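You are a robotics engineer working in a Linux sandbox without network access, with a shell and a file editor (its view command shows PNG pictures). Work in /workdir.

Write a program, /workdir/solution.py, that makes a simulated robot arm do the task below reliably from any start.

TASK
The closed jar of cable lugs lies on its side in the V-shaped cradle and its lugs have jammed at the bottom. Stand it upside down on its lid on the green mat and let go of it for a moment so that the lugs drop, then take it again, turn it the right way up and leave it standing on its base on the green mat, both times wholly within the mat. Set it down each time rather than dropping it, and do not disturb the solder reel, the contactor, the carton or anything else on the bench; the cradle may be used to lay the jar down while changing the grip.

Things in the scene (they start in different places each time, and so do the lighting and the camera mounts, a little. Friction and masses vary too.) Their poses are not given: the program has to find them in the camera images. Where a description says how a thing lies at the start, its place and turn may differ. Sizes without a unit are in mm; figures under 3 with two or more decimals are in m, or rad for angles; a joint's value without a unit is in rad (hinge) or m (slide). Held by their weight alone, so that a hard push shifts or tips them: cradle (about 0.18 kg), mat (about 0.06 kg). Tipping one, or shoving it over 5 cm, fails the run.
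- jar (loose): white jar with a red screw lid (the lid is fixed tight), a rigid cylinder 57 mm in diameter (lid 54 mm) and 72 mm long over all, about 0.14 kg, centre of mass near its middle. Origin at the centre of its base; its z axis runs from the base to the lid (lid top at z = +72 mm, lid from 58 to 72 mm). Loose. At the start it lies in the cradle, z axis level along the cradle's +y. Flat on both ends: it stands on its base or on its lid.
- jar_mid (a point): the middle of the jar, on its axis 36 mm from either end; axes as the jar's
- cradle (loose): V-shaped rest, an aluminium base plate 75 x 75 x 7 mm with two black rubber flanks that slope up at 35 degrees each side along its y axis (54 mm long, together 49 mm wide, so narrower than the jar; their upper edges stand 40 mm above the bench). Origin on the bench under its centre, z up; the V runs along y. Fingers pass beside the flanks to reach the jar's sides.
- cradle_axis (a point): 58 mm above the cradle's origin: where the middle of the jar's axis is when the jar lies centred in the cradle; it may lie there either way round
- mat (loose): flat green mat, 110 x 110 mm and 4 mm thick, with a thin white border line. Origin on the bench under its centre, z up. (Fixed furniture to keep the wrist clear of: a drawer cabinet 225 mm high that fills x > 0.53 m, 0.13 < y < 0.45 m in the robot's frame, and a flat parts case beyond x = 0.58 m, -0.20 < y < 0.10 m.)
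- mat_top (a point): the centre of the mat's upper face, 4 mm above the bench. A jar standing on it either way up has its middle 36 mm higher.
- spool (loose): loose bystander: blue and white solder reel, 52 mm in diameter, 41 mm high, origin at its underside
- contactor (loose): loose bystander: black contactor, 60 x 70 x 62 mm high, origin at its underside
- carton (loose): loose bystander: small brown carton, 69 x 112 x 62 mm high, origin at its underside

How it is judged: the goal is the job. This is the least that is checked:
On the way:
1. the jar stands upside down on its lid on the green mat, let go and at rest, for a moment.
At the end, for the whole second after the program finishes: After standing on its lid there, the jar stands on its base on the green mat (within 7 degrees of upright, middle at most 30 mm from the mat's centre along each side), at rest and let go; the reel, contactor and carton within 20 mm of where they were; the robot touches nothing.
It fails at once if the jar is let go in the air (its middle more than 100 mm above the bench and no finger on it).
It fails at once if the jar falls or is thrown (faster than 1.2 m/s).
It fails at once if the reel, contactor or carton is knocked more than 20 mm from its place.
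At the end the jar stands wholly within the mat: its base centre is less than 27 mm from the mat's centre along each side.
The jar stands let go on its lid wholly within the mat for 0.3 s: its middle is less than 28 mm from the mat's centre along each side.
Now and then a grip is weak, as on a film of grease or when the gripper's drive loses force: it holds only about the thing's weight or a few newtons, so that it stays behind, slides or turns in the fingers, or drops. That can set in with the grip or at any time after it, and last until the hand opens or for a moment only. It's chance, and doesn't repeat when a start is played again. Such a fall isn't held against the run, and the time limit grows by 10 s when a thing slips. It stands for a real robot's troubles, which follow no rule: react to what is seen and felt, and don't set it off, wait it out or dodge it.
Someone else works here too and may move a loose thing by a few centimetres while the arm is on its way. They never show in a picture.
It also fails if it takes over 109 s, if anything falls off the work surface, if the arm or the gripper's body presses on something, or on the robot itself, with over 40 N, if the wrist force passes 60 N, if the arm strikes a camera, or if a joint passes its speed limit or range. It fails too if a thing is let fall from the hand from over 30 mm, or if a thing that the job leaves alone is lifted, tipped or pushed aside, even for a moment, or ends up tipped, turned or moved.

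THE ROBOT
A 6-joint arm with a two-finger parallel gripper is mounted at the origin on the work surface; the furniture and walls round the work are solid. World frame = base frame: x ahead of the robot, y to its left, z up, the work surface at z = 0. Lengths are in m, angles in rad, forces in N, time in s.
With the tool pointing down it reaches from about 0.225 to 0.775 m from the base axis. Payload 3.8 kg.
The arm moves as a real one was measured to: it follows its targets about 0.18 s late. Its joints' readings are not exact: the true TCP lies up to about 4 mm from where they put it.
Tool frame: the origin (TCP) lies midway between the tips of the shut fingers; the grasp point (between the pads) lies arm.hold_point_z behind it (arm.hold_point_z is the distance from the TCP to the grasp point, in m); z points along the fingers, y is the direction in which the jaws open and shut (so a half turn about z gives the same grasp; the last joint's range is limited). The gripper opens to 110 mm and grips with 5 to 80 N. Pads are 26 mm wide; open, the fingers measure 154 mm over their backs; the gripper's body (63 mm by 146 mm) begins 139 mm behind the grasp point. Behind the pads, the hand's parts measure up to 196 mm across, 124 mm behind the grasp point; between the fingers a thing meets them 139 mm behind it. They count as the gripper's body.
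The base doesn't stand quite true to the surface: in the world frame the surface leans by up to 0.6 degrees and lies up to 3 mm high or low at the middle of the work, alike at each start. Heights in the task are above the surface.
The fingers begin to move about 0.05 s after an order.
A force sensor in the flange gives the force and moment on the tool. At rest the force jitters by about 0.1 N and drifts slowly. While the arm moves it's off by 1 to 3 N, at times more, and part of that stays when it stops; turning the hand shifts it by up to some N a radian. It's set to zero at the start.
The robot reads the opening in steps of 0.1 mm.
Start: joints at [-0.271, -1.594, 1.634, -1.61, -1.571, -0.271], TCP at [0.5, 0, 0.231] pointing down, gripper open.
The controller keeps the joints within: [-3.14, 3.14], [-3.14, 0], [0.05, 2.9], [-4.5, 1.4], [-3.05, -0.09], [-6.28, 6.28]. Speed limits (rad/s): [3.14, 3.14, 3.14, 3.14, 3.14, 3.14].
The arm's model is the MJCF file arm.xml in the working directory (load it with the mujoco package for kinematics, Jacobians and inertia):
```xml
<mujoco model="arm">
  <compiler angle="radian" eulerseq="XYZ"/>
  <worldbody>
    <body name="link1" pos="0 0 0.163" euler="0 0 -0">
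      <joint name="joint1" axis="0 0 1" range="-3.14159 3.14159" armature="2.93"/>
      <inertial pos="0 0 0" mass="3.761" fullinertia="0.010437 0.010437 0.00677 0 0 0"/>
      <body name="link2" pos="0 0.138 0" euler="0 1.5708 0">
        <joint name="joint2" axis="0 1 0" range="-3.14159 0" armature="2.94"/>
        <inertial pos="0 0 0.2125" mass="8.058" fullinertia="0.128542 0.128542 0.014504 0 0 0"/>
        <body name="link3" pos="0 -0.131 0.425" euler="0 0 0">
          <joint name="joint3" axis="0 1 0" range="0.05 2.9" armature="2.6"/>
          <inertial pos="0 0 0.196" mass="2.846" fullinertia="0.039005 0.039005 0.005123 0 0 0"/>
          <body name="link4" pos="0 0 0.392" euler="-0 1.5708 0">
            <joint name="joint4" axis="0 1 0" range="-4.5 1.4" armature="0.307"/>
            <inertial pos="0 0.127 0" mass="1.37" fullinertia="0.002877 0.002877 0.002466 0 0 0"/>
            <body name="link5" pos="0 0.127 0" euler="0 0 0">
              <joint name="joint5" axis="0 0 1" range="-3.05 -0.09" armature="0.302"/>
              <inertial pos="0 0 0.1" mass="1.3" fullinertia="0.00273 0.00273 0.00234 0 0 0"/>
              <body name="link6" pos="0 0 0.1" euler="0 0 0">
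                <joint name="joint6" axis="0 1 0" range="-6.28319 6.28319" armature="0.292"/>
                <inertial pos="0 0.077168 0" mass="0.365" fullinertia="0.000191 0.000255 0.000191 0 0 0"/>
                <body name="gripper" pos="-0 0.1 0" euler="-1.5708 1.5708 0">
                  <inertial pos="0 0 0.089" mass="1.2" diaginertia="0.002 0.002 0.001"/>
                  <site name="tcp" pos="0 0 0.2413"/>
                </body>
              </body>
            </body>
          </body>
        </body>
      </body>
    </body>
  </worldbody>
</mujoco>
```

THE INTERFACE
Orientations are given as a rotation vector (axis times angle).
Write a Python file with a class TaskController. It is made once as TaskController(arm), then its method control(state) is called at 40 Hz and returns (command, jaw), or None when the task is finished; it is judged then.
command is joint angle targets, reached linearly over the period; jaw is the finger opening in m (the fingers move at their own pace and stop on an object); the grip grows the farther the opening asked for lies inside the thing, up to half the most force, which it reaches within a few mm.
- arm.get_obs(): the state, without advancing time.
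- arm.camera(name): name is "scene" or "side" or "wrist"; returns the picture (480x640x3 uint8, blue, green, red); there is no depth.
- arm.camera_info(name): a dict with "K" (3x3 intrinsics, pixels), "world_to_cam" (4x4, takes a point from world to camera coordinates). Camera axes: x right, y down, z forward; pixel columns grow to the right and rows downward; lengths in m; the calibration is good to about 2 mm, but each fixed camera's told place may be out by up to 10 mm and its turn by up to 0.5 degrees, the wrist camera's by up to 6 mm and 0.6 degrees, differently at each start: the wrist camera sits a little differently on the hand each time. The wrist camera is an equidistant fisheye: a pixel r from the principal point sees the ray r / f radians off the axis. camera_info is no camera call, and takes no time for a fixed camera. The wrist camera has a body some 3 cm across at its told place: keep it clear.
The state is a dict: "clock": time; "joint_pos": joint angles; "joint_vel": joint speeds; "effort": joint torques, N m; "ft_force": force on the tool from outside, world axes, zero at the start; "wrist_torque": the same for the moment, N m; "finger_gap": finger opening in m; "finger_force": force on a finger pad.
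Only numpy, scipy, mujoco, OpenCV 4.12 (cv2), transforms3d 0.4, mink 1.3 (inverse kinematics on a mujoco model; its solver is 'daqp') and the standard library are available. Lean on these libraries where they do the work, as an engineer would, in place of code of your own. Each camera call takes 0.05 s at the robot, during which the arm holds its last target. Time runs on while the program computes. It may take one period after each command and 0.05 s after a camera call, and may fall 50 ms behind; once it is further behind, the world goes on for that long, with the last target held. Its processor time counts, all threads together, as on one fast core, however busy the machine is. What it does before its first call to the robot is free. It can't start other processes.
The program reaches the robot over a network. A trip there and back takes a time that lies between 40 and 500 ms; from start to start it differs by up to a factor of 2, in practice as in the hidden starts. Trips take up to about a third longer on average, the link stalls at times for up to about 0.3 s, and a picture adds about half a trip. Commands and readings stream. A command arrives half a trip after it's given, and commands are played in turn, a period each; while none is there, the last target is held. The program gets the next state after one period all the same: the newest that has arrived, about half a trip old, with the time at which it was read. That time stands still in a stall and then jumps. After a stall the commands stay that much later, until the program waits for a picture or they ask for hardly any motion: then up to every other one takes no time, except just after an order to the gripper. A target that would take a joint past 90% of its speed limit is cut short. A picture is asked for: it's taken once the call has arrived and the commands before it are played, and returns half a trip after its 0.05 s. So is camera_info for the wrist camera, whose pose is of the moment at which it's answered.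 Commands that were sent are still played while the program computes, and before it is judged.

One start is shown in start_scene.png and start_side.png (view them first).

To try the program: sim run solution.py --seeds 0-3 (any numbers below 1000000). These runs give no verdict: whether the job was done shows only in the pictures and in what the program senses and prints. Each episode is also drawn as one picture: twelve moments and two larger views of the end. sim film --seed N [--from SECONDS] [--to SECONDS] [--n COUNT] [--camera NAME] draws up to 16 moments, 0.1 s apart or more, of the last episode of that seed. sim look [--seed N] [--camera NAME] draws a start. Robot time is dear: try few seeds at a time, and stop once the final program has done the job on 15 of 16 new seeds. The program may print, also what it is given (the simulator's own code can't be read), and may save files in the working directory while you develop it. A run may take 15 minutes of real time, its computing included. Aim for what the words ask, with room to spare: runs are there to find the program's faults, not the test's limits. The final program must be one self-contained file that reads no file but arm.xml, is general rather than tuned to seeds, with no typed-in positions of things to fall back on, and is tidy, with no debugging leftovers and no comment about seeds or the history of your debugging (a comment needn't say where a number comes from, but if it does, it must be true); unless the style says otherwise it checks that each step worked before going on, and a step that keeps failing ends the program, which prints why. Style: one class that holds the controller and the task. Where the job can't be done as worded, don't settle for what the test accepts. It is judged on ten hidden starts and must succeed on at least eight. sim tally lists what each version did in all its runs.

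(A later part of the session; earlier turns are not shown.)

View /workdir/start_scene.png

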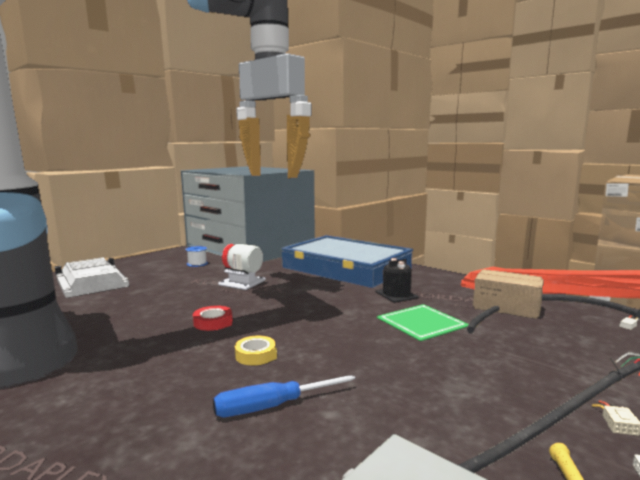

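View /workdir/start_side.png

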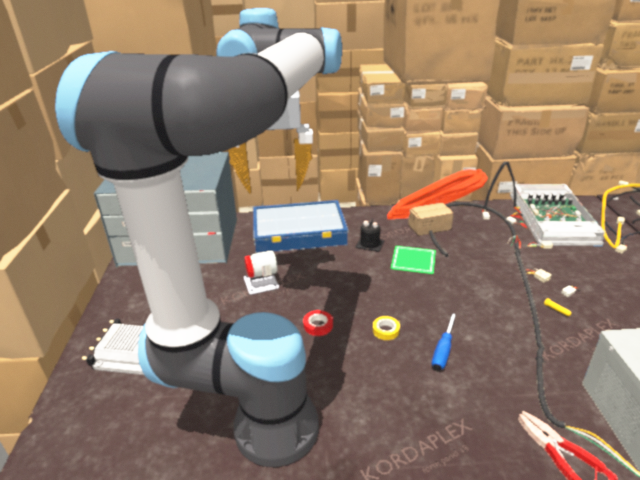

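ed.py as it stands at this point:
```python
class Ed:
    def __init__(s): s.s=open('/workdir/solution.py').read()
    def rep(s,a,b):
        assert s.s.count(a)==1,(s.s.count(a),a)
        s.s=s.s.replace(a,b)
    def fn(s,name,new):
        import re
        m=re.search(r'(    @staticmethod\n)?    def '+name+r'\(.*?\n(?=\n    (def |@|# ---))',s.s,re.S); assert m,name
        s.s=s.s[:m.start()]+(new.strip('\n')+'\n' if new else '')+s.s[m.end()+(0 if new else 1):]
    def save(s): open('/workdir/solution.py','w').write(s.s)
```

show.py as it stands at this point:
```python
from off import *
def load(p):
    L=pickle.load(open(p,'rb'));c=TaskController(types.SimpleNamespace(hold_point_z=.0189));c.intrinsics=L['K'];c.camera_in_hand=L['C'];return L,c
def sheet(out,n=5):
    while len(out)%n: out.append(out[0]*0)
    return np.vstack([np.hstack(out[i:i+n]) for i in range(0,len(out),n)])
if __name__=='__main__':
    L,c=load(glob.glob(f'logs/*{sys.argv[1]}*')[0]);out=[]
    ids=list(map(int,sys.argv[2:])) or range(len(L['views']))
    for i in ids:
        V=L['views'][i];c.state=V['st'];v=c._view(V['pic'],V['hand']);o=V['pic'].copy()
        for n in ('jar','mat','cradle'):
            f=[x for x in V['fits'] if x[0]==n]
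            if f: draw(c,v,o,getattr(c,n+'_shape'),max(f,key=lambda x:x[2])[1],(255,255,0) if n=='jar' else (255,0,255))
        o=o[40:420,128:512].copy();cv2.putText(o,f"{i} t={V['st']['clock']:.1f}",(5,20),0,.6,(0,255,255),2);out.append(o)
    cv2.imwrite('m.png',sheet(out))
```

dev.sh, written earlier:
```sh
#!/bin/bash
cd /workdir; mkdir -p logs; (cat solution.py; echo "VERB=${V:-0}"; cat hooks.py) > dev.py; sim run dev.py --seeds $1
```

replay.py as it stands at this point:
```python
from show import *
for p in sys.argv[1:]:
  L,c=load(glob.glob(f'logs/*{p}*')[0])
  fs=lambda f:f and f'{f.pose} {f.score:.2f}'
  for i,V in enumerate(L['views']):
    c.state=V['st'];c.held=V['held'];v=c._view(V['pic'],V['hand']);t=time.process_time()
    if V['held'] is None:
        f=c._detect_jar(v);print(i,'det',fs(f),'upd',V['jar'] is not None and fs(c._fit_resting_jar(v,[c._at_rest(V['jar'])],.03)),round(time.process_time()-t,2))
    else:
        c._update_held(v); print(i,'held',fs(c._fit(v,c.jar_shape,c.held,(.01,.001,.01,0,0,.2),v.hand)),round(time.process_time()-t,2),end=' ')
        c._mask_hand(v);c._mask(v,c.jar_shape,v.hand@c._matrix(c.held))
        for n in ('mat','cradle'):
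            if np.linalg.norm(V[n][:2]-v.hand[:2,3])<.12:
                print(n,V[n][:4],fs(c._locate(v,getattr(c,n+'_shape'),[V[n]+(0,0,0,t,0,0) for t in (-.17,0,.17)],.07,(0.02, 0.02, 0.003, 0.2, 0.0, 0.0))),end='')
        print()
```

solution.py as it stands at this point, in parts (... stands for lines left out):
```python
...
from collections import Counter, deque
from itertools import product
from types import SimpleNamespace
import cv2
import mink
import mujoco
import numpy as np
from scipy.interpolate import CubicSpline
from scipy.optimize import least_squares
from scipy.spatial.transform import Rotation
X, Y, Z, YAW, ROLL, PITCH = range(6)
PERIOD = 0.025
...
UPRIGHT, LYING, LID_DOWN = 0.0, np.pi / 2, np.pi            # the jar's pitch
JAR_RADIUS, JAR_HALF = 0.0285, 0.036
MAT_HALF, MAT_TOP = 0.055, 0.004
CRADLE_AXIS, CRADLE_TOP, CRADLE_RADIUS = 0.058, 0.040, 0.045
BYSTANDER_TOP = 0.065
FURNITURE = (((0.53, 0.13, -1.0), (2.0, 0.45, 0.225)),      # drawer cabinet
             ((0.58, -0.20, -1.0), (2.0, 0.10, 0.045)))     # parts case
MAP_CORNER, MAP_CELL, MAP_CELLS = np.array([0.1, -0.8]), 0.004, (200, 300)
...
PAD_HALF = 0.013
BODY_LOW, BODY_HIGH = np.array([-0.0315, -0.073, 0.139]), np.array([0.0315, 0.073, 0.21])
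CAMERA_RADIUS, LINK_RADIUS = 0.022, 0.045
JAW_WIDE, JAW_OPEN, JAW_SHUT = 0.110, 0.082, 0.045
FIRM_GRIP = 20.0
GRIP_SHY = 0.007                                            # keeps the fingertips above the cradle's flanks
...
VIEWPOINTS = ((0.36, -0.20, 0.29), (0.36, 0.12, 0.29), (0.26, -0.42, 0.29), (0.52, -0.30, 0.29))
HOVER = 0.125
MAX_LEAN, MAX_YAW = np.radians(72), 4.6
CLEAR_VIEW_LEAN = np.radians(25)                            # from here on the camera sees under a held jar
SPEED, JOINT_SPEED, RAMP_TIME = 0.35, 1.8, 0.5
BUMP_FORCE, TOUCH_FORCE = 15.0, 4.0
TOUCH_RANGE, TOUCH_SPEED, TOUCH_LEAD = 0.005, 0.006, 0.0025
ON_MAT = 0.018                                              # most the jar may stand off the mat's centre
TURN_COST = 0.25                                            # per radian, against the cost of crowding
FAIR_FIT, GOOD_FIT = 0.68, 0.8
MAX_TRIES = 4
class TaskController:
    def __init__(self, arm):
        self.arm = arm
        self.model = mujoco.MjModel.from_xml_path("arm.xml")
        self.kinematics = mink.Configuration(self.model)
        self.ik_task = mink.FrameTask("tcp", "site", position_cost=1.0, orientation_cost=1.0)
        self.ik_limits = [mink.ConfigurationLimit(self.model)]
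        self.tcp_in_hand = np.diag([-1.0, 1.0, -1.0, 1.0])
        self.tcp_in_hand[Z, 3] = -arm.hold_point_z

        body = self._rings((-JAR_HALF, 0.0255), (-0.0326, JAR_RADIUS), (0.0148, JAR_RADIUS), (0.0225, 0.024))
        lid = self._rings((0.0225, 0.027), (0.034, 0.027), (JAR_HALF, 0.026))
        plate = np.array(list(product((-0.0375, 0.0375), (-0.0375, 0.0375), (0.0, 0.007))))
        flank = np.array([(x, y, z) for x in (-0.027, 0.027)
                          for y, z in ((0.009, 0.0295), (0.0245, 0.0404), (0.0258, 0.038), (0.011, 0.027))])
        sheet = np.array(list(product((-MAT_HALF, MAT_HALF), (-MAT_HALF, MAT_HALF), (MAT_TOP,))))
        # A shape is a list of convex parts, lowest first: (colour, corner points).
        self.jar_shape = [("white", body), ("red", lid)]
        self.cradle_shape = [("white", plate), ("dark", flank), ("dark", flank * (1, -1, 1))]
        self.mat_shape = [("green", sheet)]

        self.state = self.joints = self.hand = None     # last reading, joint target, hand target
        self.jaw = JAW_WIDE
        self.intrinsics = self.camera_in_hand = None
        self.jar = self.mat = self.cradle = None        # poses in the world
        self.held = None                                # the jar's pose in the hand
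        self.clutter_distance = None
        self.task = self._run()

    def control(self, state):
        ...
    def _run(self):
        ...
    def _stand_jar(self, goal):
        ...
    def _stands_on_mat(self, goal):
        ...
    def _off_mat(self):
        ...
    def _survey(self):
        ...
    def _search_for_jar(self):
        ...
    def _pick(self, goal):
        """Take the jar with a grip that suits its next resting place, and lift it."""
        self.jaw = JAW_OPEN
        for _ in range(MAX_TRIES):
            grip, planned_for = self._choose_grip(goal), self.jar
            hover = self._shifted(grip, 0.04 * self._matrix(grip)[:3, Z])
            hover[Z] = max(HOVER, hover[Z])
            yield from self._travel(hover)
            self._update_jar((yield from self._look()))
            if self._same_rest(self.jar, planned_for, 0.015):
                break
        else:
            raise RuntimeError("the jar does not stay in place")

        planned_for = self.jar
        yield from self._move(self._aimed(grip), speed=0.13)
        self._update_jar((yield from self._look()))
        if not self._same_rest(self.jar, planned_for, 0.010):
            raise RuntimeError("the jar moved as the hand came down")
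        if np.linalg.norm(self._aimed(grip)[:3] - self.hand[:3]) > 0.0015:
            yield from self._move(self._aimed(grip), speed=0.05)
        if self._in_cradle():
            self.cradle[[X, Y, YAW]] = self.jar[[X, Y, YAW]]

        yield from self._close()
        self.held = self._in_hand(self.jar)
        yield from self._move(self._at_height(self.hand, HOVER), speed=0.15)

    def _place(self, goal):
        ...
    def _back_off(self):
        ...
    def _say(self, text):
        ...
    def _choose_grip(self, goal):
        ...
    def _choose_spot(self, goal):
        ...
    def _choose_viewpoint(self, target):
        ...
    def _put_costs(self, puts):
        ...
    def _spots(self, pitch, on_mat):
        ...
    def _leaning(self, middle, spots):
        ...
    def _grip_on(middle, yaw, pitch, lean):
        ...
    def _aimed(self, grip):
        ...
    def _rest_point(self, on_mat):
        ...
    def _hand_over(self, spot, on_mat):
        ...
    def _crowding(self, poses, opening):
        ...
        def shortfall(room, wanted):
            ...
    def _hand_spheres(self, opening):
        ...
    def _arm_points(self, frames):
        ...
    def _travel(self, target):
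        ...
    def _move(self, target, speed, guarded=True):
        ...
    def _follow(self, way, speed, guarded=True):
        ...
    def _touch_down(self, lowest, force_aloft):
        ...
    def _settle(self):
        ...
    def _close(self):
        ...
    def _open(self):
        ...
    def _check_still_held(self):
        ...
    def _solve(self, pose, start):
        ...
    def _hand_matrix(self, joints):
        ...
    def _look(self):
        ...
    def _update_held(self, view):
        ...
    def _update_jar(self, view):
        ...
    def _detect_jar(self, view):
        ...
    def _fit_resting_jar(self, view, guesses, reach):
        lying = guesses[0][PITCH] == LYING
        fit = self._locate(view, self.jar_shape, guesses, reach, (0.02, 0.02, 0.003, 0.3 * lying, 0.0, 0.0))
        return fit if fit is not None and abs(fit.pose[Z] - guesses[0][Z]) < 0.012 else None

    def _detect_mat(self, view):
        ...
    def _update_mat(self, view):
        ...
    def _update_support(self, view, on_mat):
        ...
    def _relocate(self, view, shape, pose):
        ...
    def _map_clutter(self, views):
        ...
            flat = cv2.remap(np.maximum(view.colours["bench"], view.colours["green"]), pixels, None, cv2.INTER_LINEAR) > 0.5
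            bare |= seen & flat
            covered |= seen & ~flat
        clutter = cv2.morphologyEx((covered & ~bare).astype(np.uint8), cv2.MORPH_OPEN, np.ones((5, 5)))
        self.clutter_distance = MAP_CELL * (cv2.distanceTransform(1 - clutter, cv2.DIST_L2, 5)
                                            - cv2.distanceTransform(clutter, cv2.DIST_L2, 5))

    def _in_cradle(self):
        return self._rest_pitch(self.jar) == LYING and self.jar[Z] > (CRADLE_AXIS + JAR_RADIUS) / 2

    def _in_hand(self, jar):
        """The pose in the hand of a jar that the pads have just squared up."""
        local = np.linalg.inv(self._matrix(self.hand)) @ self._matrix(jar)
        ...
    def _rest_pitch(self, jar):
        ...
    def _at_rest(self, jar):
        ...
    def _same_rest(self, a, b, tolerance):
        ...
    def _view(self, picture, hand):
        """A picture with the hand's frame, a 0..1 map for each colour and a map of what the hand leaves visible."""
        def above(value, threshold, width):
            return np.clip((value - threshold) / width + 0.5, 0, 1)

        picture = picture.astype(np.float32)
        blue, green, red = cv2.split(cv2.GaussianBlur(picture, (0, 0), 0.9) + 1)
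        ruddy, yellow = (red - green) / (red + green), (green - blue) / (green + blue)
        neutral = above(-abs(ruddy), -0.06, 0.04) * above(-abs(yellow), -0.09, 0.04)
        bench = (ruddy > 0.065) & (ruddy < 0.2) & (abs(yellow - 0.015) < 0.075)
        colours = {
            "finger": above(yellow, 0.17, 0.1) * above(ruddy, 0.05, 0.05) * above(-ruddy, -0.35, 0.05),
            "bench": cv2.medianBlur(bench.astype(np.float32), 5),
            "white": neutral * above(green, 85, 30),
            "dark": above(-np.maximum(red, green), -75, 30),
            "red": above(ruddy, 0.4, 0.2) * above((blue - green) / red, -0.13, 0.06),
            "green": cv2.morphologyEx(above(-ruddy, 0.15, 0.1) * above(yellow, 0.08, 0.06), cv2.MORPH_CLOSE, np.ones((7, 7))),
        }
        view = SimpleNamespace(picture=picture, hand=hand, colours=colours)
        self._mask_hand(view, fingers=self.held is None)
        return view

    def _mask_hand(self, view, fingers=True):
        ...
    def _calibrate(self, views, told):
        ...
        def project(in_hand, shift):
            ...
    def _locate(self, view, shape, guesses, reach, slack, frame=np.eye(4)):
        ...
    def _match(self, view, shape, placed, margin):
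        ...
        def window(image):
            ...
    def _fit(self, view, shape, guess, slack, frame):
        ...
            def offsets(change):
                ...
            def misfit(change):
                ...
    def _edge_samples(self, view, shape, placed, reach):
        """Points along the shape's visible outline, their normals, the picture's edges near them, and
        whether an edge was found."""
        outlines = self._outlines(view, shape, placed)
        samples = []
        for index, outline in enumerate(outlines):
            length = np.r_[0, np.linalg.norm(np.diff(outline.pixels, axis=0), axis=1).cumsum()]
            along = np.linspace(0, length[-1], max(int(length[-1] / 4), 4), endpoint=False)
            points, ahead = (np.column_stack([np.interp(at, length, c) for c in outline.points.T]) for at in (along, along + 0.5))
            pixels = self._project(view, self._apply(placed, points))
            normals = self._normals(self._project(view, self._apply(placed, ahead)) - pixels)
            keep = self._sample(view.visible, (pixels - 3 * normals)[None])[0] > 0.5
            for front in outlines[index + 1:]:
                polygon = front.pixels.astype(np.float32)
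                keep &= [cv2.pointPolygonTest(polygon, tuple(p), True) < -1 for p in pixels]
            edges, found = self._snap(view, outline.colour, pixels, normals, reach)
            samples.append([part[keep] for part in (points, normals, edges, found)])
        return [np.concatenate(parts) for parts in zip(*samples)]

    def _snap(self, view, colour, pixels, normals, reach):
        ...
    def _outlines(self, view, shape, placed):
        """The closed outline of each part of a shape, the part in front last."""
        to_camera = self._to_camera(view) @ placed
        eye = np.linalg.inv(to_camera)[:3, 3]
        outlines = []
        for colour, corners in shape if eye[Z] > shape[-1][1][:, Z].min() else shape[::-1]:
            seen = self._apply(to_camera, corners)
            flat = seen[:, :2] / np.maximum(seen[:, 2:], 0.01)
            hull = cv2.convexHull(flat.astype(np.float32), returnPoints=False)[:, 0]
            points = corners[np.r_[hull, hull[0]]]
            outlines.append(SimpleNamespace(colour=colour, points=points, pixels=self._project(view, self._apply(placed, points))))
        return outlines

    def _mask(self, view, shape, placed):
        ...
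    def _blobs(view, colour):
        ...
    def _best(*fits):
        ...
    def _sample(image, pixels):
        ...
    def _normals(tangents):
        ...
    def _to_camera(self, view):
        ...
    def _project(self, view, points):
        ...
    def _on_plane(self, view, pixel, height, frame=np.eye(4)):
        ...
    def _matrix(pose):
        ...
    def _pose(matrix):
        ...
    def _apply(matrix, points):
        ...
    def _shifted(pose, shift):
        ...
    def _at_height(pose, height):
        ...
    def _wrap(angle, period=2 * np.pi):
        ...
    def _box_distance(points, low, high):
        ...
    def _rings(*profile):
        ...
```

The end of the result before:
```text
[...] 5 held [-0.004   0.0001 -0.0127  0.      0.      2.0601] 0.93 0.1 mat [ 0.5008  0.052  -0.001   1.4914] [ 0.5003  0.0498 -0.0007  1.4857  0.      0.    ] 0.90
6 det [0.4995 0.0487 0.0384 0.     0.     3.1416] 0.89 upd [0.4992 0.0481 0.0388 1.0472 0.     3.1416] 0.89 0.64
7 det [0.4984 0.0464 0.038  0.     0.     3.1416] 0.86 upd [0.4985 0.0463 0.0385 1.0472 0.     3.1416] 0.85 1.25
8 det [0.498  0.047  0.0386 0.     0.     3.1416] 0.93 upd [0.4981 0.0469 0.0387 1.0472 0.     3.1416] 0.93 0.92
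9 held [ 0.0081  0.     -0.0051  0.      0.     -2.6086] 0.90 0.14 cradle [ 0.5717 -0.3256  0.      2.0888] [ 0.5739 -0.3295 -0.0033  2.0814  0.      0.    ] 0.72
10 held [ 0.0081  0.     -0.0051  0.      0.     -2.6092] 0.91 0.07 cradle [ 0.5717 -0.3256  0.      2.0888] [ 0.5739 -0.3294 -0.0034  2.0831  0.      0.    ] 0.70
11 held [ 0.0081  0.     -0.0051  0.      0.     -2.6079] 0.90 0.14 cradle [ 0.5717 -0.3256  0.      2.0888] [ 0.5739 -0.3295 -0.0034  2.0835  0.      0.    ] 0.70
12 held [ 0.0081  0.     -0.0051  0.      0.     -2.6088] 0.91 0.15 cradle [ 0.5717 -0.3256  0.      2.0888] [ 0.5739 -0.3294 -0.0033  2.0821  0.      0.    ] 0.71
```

```bash
cd /workdir; export OMP_NUM_THREADS=1 OPENBLAS_NUM_THREADS=1; python - <<'E'
from ed import Ed
e=Ed()
e.rep('''        self.cradle_shape =''','''        self.cradled_jar_shape = [("plate", plate[:, ::-1] * (-1, 1, 1) + (CRADLE_AXIS, 0, 0))] + self.jar_shape
        self.cradle_shape =''')
e.rep('''        fit = self._locate(view, self.jar_shape, guesses, reach, (0.02, 0.02, 0.003, 0.3 * lying, 0.0, 0.0))''','''        shape = self.cradled_jar_shape if self._in_cradle(guesses[0]) else self.jar_shape
        fit = self._locate(view, shape, guesses, reach, (0.02, 0.02, 0.003, 0.3 * lying, 0.0, 0.0))''')
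e.fn('_in_cradle','''
    def _in_cradle(self, jar):
        return self._rest_pitch(jar) == LYING and jar[Z] > (CRADLE_AXIS + JAR_RADIUS) / 2
''')
e.rep("if self._in_cradle():","if self._in_cradle(self.jar):")
e.rep('''        outlines = []
        for colour, corners in shape if eye[Z] > shape[-1][1][:, Z].min() else shape[::-1]:
''','''        if eye[Z] < shape[-1][1][:, Z].min():
            shape = shape[:-2] + shape[-2:][::-1]
        outlines = []
        for colour, corners in shape:
''')
e.rep('''        colours = {
''','''        white = neutral * above(green, 85, 30)
        colours = {
''')
e.rep('''"white": neutral * above(green, 85, 30),''','''"white": white,
            "plate": white,''')
e.rep('''        samples = []
        for index, outline in enumerate(outlines):
''','''        plates = [outline for outline in outlines if outline.colour == "plate"]
        outlines = outlines[len(plates):]
        samples = []
        for index, outline in enumerate(outlines):
''')
e.rep('''            for front in outlines[index + 1:]:
                polygon = front.pixels.astype(np.float32)
                keep &= [cv2.pointPolygonTest(polygon, tuple(p), True) < -1 for p in pixels]
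''','''            for other in outlines[index + 1:] + (plates if outline.colour == "white" else []):
                polygon = other.pixels.astype(np.float32)
                keep &= [cv2.pointPolygonTest(polygon, tuple(p), True) < -2 for p in pixels]
''')
e.rep('''whether an edge was found."""''','''whether an edge was found. The white body's outline over the cradle's white plate is left out."""''')
e.save()
E
python replay.py 1777 1778 | grep det | grep 1.5708
cat > z.py <<'E'
from show import *
out=[]
for p,ids in (('1777',(9,)),('1778',(9,))):
  L,c=load(glob.glob(f'logs/*{p}*')[0])
  for i in ids:
    V=L['views'][i];c.state=V['st'];v=c._view(V['pic'],V['hand']);s=7
    c._mask(v,c.jar_shape,v.hand@c._matrix(V['held']))
    o=cv2.resize(V['pic'],None,fx=s,fy=s,interpolation=cv2.INTER_CUBIC)
    p=V['cradle'].copy();c._relocate(v,c.cradle_shape,p);M=c._matrix(p);draw(c,v,o,c.cradle_shape,M,(255,0,255),s)
    P,N,E,F=c._edge_samples(v,c.cradle_shape,M,2);print(c._match(v,c.cradle_shape,M,0),F.mean())
    for e in E[F]: cv2.circle(o,tuple(((e+.5)*s).astype(int)),2,(0,255,0),-1)
    x,y=(c._project(v,M[:3,3])*s).astype(int);out.append(o[y-350:y+550,x-480:x+480])
cv2.imwrite('m.png',sheet(out,2))
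E
python z.py
```

View /workdir/m.png

```text
0 det [ 0.5185 -0.0322  0.0544  1.6357  0.      1.5708] 0.90 upd False 2.59
1 det [ 0.5207 -0.0338  0.0573  1.6344  0.      1.5708] 0.90 upd False 2.48
2 det [ 0.5183 -0.0334  0.0557  1.6448  0.      1.5708] 0.91 upd [ 0.5183 -0.0329  0.0546  1.6456  0.      1.5708] 0.91 1.41
3 det [ 0.5186 -0.0332  0.0561  1.6426  0.      1.5708] 0.92 upd [ 0.5186 -0.0329  0.0555  1.6431  0.      1.5708] 0.92 1.21
0 det [ 0.5676 -0.3243  0.0545  2.0839  0.      1.5708] 0.80 upd False 1.8
1 det [ 0.5696 -0.3266  0.0548  2.0787  0.      1.5708] 0.81 upd False 1.71
2 det [ 0.5704 -0.3252  0.0558  2.0872  0.      1.5708] 0.89 upd [ 0.5701 -0.325   0.0546  2.0854  0.      1.5708] 0.88 1.54
3 det [ 0.57   -0.3246  0.0549  2.0824  0.      1.5708] 0.91 upd [ 0.57   -0.3246  0.0551  2.0821  0.      1.5708] 0.91 1.43
(array([[0.6105]], dtype=float32), np.float32(0.7784163)) 1.0
(array([[0.7848]], dtype=float32), np.float32(1.0)) 0.9183673469387755
```

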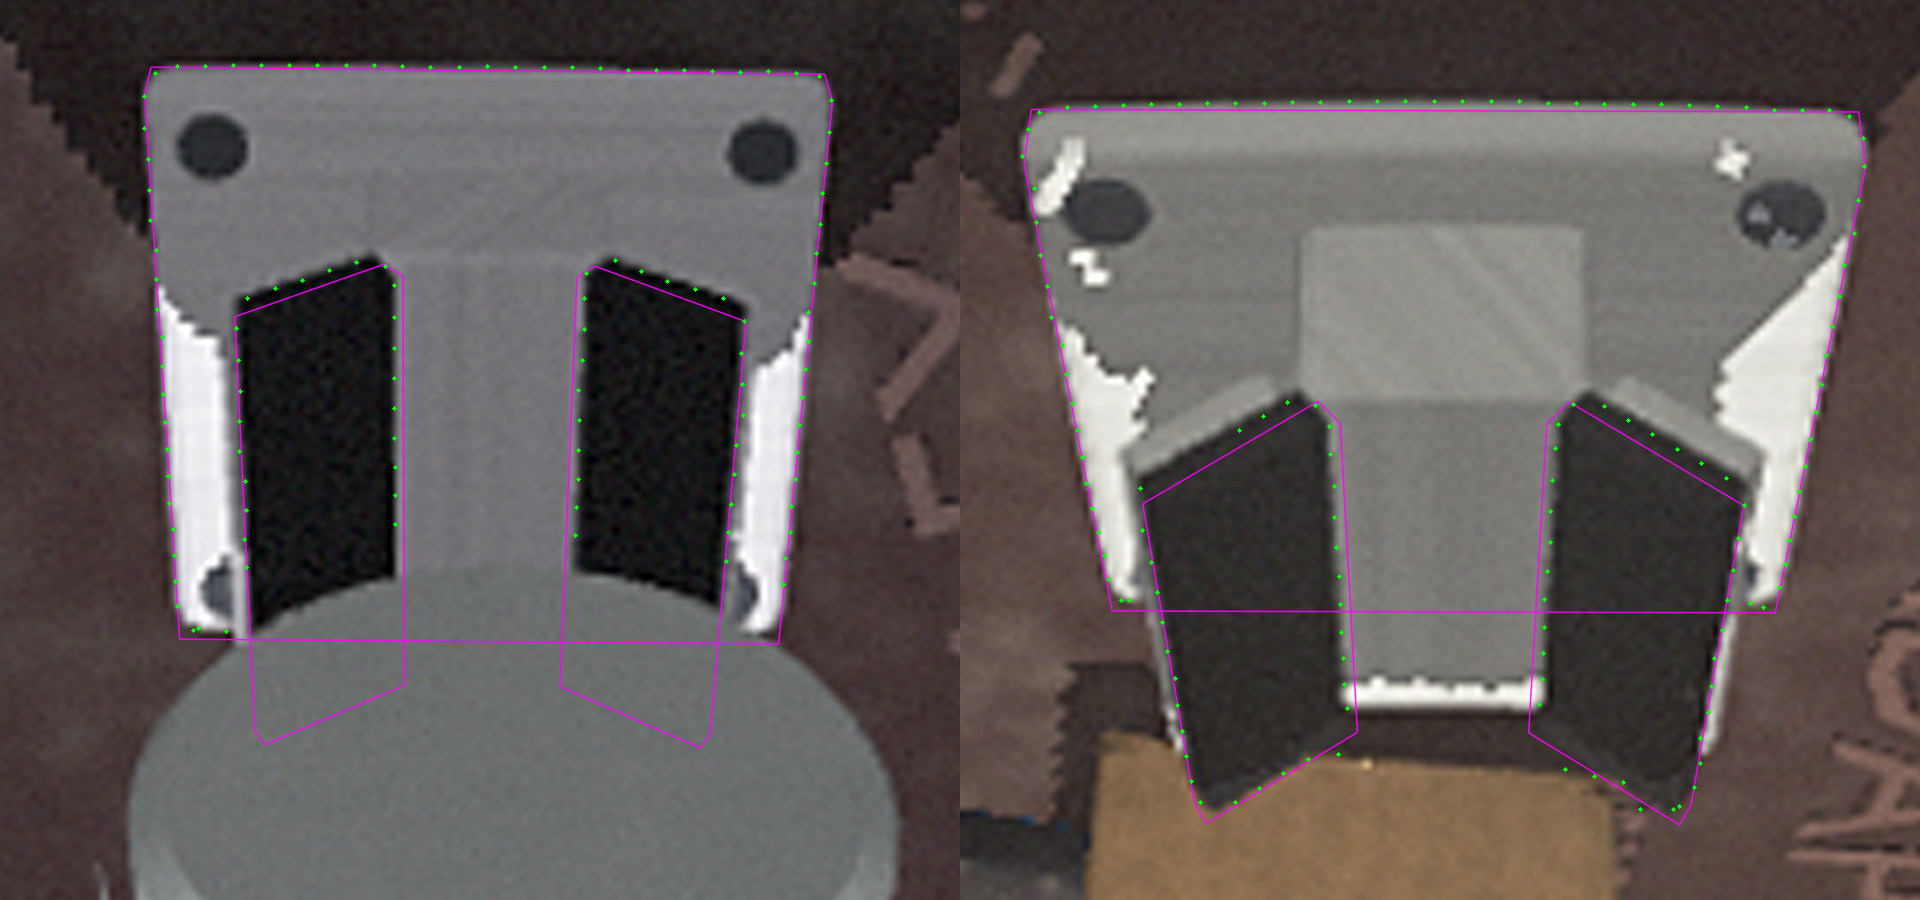

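```bash
cd /workdir; export OMP_NUM_THREADS=1 OPENBLAS_NUM_THREADS=1; python - <<'E'
from ed import Ed
e=Ed()
e.rep("((0.009, 0.0295), (0.0245, 0.0404), (0.0258, 0.038), (0.011, 0.027))","((0.0098, 0.029), (0.0245, 0.0393), (0.0258, 0.0355), (0.012, 0.0255))")
e.rep("above(green, 85, 30)","above(green, 75, 20)")
e.save()
E
python replay.py 1777 1778 | grep cradle | cut -c60-; V=1 ./dev.sh 0-2 | grep -v "None None"
```

```text
93 0.14 cradle [ 0.5187 -0.0334  0.      1.6437] [ 0.5192 -0.0328 -0.0034  1.6343  0.      0.    ] 0.92
.93 0.12 cradle [ 0.5187 -0.0334  0.      1.6437] [ 0.5191 -0.0328 -0.0034  1.6364  0.      0.    ] 0.91
.93 0.14 cradle [ 0.5187 -0.0334  0.      1.6437] [ 0.5191 -0.0327 -0.0034  1.6366  0.      0.    ] 0.90
.93 0.12 cradle [ 0.5187 -0.0334  0.      1.6437] [ 0.5191 -0.0328 -0.0034  1.6362  0.      0.    ] 0.90
91 0.12 cradle [ 0.5717 -0.3256  0.      2.0888] [ 0.5734 -0.3286 -0.0024  2.0827  0.      0.    ] 0.85
.90 0.11 cradle [ 0.5717 -0.3256  0.      2.0888] [ 0.5733 -0.3284 -0.0023  2.0834  0.      0.    ] 0.85
.90 0.12 cradle [ 0.5717 -0.3256  0.      2.0888] [ 0.5734 -0.3285 -0.0024  2.0831  0.      0.    ] 0.85
.91 0.13 cradle [ 0.5717 -0.3256  0.      2.0888] [ 0.5734 -0.3285 -0.0023  2.0825  0.      0.    ] 0.85
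seed 0: ran (57.78 s, 1.12 s of it while the program computed)
  peaks (forces smoothed over 0.04 s; joint_speed as a share of its limit): {'wrist_N': 24.81, 'joint_speed': 0.57}
  printed:
    log 18949_1943
      2.3 s:   v1 cradle [ 0.5207 -0.0338  0.0572  1.6351  0.      1.5708] 0.91
      2.3 s:   v1 jar [ 0.5271 -0.0216  0.0317  1.6432  0.      1.5708] 0.79
      2.3 s:   v1 mat [ 0.4098 -0.2319 -0.0026  0.1817  0.      0.    ] 0.98
      2.3 s: grip [ 0.5207 -0.0338  0.0642] [ 94.   0. -35.] cost [1.7475]
      5.2 s:   v2 cradle [ 0.5182 -0.0334  0.0556  1.6399  0.      1.5708] 0.92
      6.8 s:   v3 cradle [ 0.5186 -0.033   0.0556  1.6415  0.      1.5708] 0.93
      8.2 s: put mat=True [ 0.4133 -0.2258  0.0378] [60.  0. 55.] cost [0.4607]
     10.3 s:   v4 jar [-0.0016 -0.0001 -0.0087  0.      0.      2.1688] 0.92
     10.3 s:   v4 mat [ 0.4104 -0.2308  0.0003  0.1759  0.      0.    ] 0.98
     13.8 s: touch True dz -1.7 mm, took 1.8
     15.6 s:   v5 jar [ 0.4114 -0.2306  0.0387  1.0472  0.      3.1416] 0.93
     15.6 s:   v5 mat [ 0.4107 -0.2295  0.0009  0.1766  0.      0.    ] 0.97
     15.6 s: the jar stands on its lid, 1 mm off the mat's centre
     15.6 s: grip [ 0.4079 -0.2366  0.0387] [ 60.   0. -60.] cost [0.5561]
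     18.1 s:   v6 jar [ 0.4121 -0.2293  0.0391  1.0472  0.      3.1416] 0.88
     19.9 s:   v7 jar [ 0.413  -0.2291  0.0391  1.0472  0.      3.1416] 0.92
     21.4 s: put mat=False [ 0.5186 -0.0329  0.0657] [274.   0.  30.] cost [1.3093]
     24.8 s:   v8 jar [ 0.0019 -0.0001 -0.01    0.      0.     -2.0683] 0.91
     24.8 s:   v8 cradle [ 0.5187 -0.0329 -0.0033  1.6358  0.      0.    ] 0.91
     27.7 s: touch True dz 1.7 mm, took 1.3
     28.9 s: grip [ 0.5187 -0.0329  0.0634] [ 94.   0. -35.] cost [1.6346]
     32.3 s:   v9 cradle [ 0.5188 -0.0333  0.055   1.643   0.      1.5708] 0.91
     34.0 s:   v10 cradle [ 0.5191 -0.0331  0.0555  1.6429  0.      1.5708] 0.94
     35.3 s: put mat=False [ 0.5192 -0.0333  0.0613] [ 94.   0. -35.] cost [1.8809]
     36.8 s:   v11 jar [-0.0037 -0.0001 -0.0062  0.      0.      2.1795] 0.92
     36.8 s:   v11 cradle [ 0.5191 -0.0356 -0.0045  1.6361  0.      0.    ] 0.89
     38.5 s:   v12 jar [-0.0037 -0.0002 -0.0062  0.      0.      2.1797] 0.92
     41.3 s: touch True dz 1.1 mm, took 1.3
     42.4 s: grip [ 0.5191 -0.0356  0.0616] [274.   0. -30.] cost [1.5737]
     46.0 s:   v13 cradle [ 0.5198 -0.0363  0.0554  1.639   0.      1.5708] 0.91
     47.6 s:   v14 cradle [ 0.5187 -0.0366  0.056   1.6391  0.      1.5708] 0.91
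     48.9 s: put mat=True [ 0.4075 -0.2349  0.0411] [240.   0.  60.] cost [0.5483]
     51.2 s:   v15 jar [-0.0031 -0.0001 -0.0059  0.      0.     -1.0395] 0.88
     51.2 s:   v15 mat [ 0.4085 -0.2356 -0.      0.1723  0.      0.    ] 0.98
     54.5 s: touch True dz -1.5 mm, took 1.6
     56.3 s:   v16 jar [ 0.4087 -0.2366  0.0384  2.618   0.      0.    ] 0.89
     56.3 s:   v16 mat [ 0.4089 -0.2364 -0.0003  0.1681  0.      0.    ] 0.96
     56.3 s: the jar stands on its base, 0 mm off the mat's centre
    cpu 6.3
seed 1: ran (45.21 s, 0.96 s of it while the program computed)
  peaks (forces smoothed over 0.04 s; joint_speed as a share of its limit): {'wrist_N': 22.72, 'joint_speed': 0.57}
  printed:
    log 18949_1938
      2.5 s:   v1 cradle [ 0.5696 -0.3267  0.0548  2.0787  0.      1.5708] 0.82
      2.5 s:   v1 jar [ 0.5767 -0.3316  0.0333  2.0853  0.      1.5708] 0.75
      2.5 s:   v1 mat [ 0.504   0.0523 -0.0018  1.4935  0.      0.    ] 0.97
      2.5 s: grip [ 0.5696 -0.3267  0.0618] [119.   0. -25.] cost [0.0952]
      5.7 s:   v2 cradle [ 0.5701 -0.325   0.0546  2.0838  0.      1.5708] 0.89
      7.6 s:   v3 cradle [ 0.5698 -0.3242  0.0539  2.0811  0.      1.5708] 0.91
      8.9 s: put mat=True [0.5001 0.0455 0.039 ] [240.   0.  65.] cost [0.8398]
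     12.0 s:   v4 jar [-0.0025  0.0001 -0.0076  0.      0.      2.0037] 0.93
     12.0 s:   v4 mat [ 0.5008  0.0521 -0.0012  1.4914  0.      0.    ] 0.89
     15.2 s: touch True dz 0.5 mm, took 1.5
     17.4 s:   v5 jar [ 0.5015  0.0514  0.0387 -2.0944  0.      3.1416] 0.88
     17.4 s:   v5 mat [ 0.5012  0.0516 -0.0015  1.4867  0.      0.    ] 0.93
     17.4 s: the jar stands on its lid, 0 mm off the mat's centre
     17.4 s: grip [0.5076 0.0479 0.0387] [150.   0. -30.] cost [0.549]
     20.5 s:   v6 jar [ 0.5007  0.0494  0.0385 -2.0944  0.      3.1416] 0.87
     22.5 s:   v7 jar [ 0.5003  0.0499  0.0387 -2.0944  0.      3.1416] 0.92
     24.0 s: put mat=False [ 0.5699 -0.3244  0.0657] [119.   0.  60.] cost [0.5483]
     26.8 s:   v8 jar [ 0.007  -0.0001 -0.0035  0.      0.     -2.6235] 0.93
     26.8 s:   v8 cradle [ 0.5724 -0.3292 -0.0024  2.0822  0.      0.    ] 0.85
     29.7 s: touch True dz 2.5 mm, took 1.2
     30.8 s: grip [ 0.5724 -0.3292  0.0651] [299.   0. -40.] cost [0.2437]
     34.4 s:   v9 cradle [ 0.573  -0.329   0.0567 -1.062   0.      1.5708] 0.9
     36.1 s:   v10 cradle [ 0.5727 -0.3298  0.056  -1.0618  0.      1.5708] 0.92
     37.5 s: put mat=False [ 0.5724 -0.3294  0.0634] [-61.   0. -40.] cost [0.2437]
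     39.5 s:   v11 jar [-0.0047  0.0001 -0.0072  0.      0.      2.2696] 0.95
     39.5 s: cannot make out the cradle; trying again
     40.1 s: put mat=False [ 0.5721 -0.329   0.0642] [-61.   0. -40.] cost [0.2441]
     40.9 s:   v12 jar [-0.0047  0.0001 -0.0073  0.      0.      2.2704] 0.95
     40.9 s: cannot make out the cradle; trying again
     41.5 s: put mat=False [ 0.5721 -0.329   0.0642] [-61.   0. -40.] cost [0.2447]
     42.4 s:   v13 jar [-0.0047  0.0001 -0.0073  0.      0.      2.2701] 0.95
     42.4 s: cannot make out the cradle; trying again
     42.9 s: put mat=False [ 0.5721 -0.329   0.0642] [-61.   0. -40.] cost [0.2445]
     43.8 s:   v14 jar [-0.0047  0.0001 -0.0073  0.      0.      2.2712] 0.95
     43.8 s: giving up: cannot make out the cradle
    cpu 5.3
seed 2: ran (59.79 s, 1.6 s of it while the program computed)
  peaks (forces smoothed over 0.04 s; joint_speed as a share of its limit): {'wrist_N': 13.13, 'joint_speed': 0.57}; upsets: ['mat was moved 19 mm at 9.7 s']
  printed:
    log 18949_1940
      2.3 s:   v1 cradle [0.5    0.0011 0.0565 1.9691 0.     1.5708] 0.87
      2.3 s:   v1 jar [0.5046 0.0155 0.031  1.9758 0.     1.5708] 0.76
      2.3 s:   v1 mat [ 0.4576 -0.3022 -0.0023  1.2042  0.      0.    ] 0.98
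      2.3 s: grip [0.5    0.0011 0.0635] [113.   0. -45.] cost [0.4225]
      5.7 s:   v2 cradle [0.4956 0.0065 0.0557 1.9755 0.     1.5708] 0.89
      7.4 s:   v3 cradle [0.4952 0.0067 0.0558 1.9721 0.     1.5708] 0.9
      8.7 s: put mat=True [ 0.4576 -0.2953  0.038 ] [90.  0. 45.] cost [0.3084]
     11.0 s:   v4 jar [-0.0048 -0.0001 -0.0061  0.      0.      2.3497] 0.96
     11.0 s:   v4 mat [ 0.4762 -0.3066 -0.0003  1.2052  0.      0.    ] 0.97
     14.5 s: touch True dz -0.9 mm, took 1.7
     16.5 s:   v5 jar [ 0.4779 -0.3061  0.0387  2.6376  0.      3.1416] 0.92
     16.5 s:   v5 mat [ 0.4764 -0.3059 -0.0008  1.2072  0.      0.    ] 0.98
     16.5 s: the jar stands on its lid, 1 mm off the mat's centre
     16.5 s: grip [ 0.4718 -0.3096  0.0387] [ 30.   0. -45.] cost [0.3084]
     18.9 s:   v6 jar [ 0.4777 -0.305   0.0384  2.6376  0.      3.1416] 0.87
     20.9 s:   v7 jar [ 0.4775 -0.3048  0.0389  2.6376  0.      3.1416] 0.91
     22.4 s: put mat=False [0.4951 0.0071 0.065 ] [293.   0.  45.] cost [0.3134]
     25.2 s:   v8 jar [ 0.0054 -0.0002 -0.0046  0.      0.     -2.3607] 0.95
     25.2 s:   v8 cradle [ 0.4929  0.0091 -0.004   1.9715  0.      0.    ] 0.88
     27.9 s: touch True dz 3.2 mm, took 1.1
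     28.4 s:   v9 jar [ 0.0055 -0.0002 -0.0042  0.      0.     -2.3731] 0.92
     29.4 s: grip [0.493  0.0089 0.0645] [113.   0. -50.] cost [0.3837]
     32.9 s:   v10 cradle [0.4941 0.0091 0.0557 1.9699 0.     1.5708] 0.92
     34.7 s:   v11 cradle [0.4941 0.009  0.0562 1.9696 0.     1.5708] 0.92
     36.0 s: put mat=False [0.4941 0.0091 0.0606] [113.   0. -50.] cost [0.4313]
     37.9 s:   v12 jar [-0.0052 -0.0002 -0.0054  0.      0.      2.436 ] 0.91
     37.9 s:   v12 cradle [ 0.4979  0.0066 -0.005   1.9672  0.      0.    ] 0.9
     39.7 s:   v13 jar [-0.0053 -0.0002 -0.0052  0.      0.      2.4266] 0.92
     42.0 s: touch True dz 3.9 mm, took 0.8
     42.4 s:   v14 jar [-0.0051 -0.0001 -0.005   0.      0.      2.4261] 0.87
     43.4 s: grip [0.4979 0.0065 0.0642] [113.   0.  20.] cost [2.1254]
     45.5 s:   v15 cradle [0.4968 0.0037 0.0557 1.9671 0.     1.5708] 0.91
     47.2 s:   v16 cradle [0.4962 0.0032 0.0559 1.9628 0.     1.5708] 0.88
     48.6 s: put mat=True [ 0.4764 -0.3126  0.0395] [ 90.   0. -70.] cost [0.9486]
     51.0 s:   v17 jar [ 0.0021 -0.0001 -0.0065  0.      0.      1.2397] 0.96
     51.0 s:   v17 mat [ 0.4775 -0.3081 -0.0041  1.2037  0.      0.    ] 0.99
     53.3 s:   v18 jar [ 0.0019 -0.0001 -0.0064  0.      0.      1.2393] 0.94
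     56.1 s: touch True dz 1.7 mm, took 1.2
     58.3 s:   v19 jar [ 0.4775 -0.3064  0.0357  0.      0.      0.    ] 0.88
     58.3 s: the jar stands on its base, 2 mm off the mat's centre
    cpu 7.4
seed 0 drawn, picture: /workdir/pics/film_14_0.png
seed 1 drawn, picture: /workdir/pics/film_14_1.png
seed 2 drawn, picture: /workdir/pics/film_14_2.png
3 run
```

```bash
cd /workdir; export OMP_NUM_THREADS=1 OPENBLAS_NUM_THREADS=1; python show.py 18949_1938 8 9 10 11 12; cp m.png m2.png; python show.py 18949_1940 12 13 17 18 19; python -c "
import cv2,numpy as np
cv2.imwrite('m.png',np.vstack([cv2.imread('m2.png'),cv2.imread('m.png')]))"
cat > forces.py <<'E'
import pickle,glob,sys,numpy as np,cv2
rows=[]
for p in sys.argv[1:]:
    l=pickle.load(open(glob.glob(f'logs/*{p}*')[0],'rb'))['log'];im=np.full((330,1900,3),255,np.uint8);T=max(50,l[-1,0])
    for t in range(0,int(T),2): x=int(t/T*1900);cv2.line(im,(x,0),(x,330),(230,230,230));cv2.putText(im,str(t),(x,325),0,.4,(0,0,0))
    for f in range(-10,41,10): cv2.line(im,(0,240-5*f),(1900,240-5*f),(220,220,220));cv2.putText(im,str(f),(0,240-5*f),0,.4,(0,0,0))
    for y,col in ((l[:,1],(0,0,255)),(l[:,2],(0,170,0)),(l[:,3],(255,0,0)),(l[:,5],(0,200,255)),(l[:,9]*300,(120,120,120)),(l[:,4]*300,(255,0,255))):
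        cv2.polylines(im,[np.c_[l[:,0]/T*1900,240-5*y].astype(np.int32)],False,col,1,cv2.LINE_AA)
    cv2.putText(im,p,(60,15),0,.5,(0,0,0));rows.append(im)
cv2.imwrite('m2.png',np.vstack(rows))
E
python forces.py 18949_1943 18949_1938 18949_1940
```

View /workdir/m.png

View /workdir/m2.png

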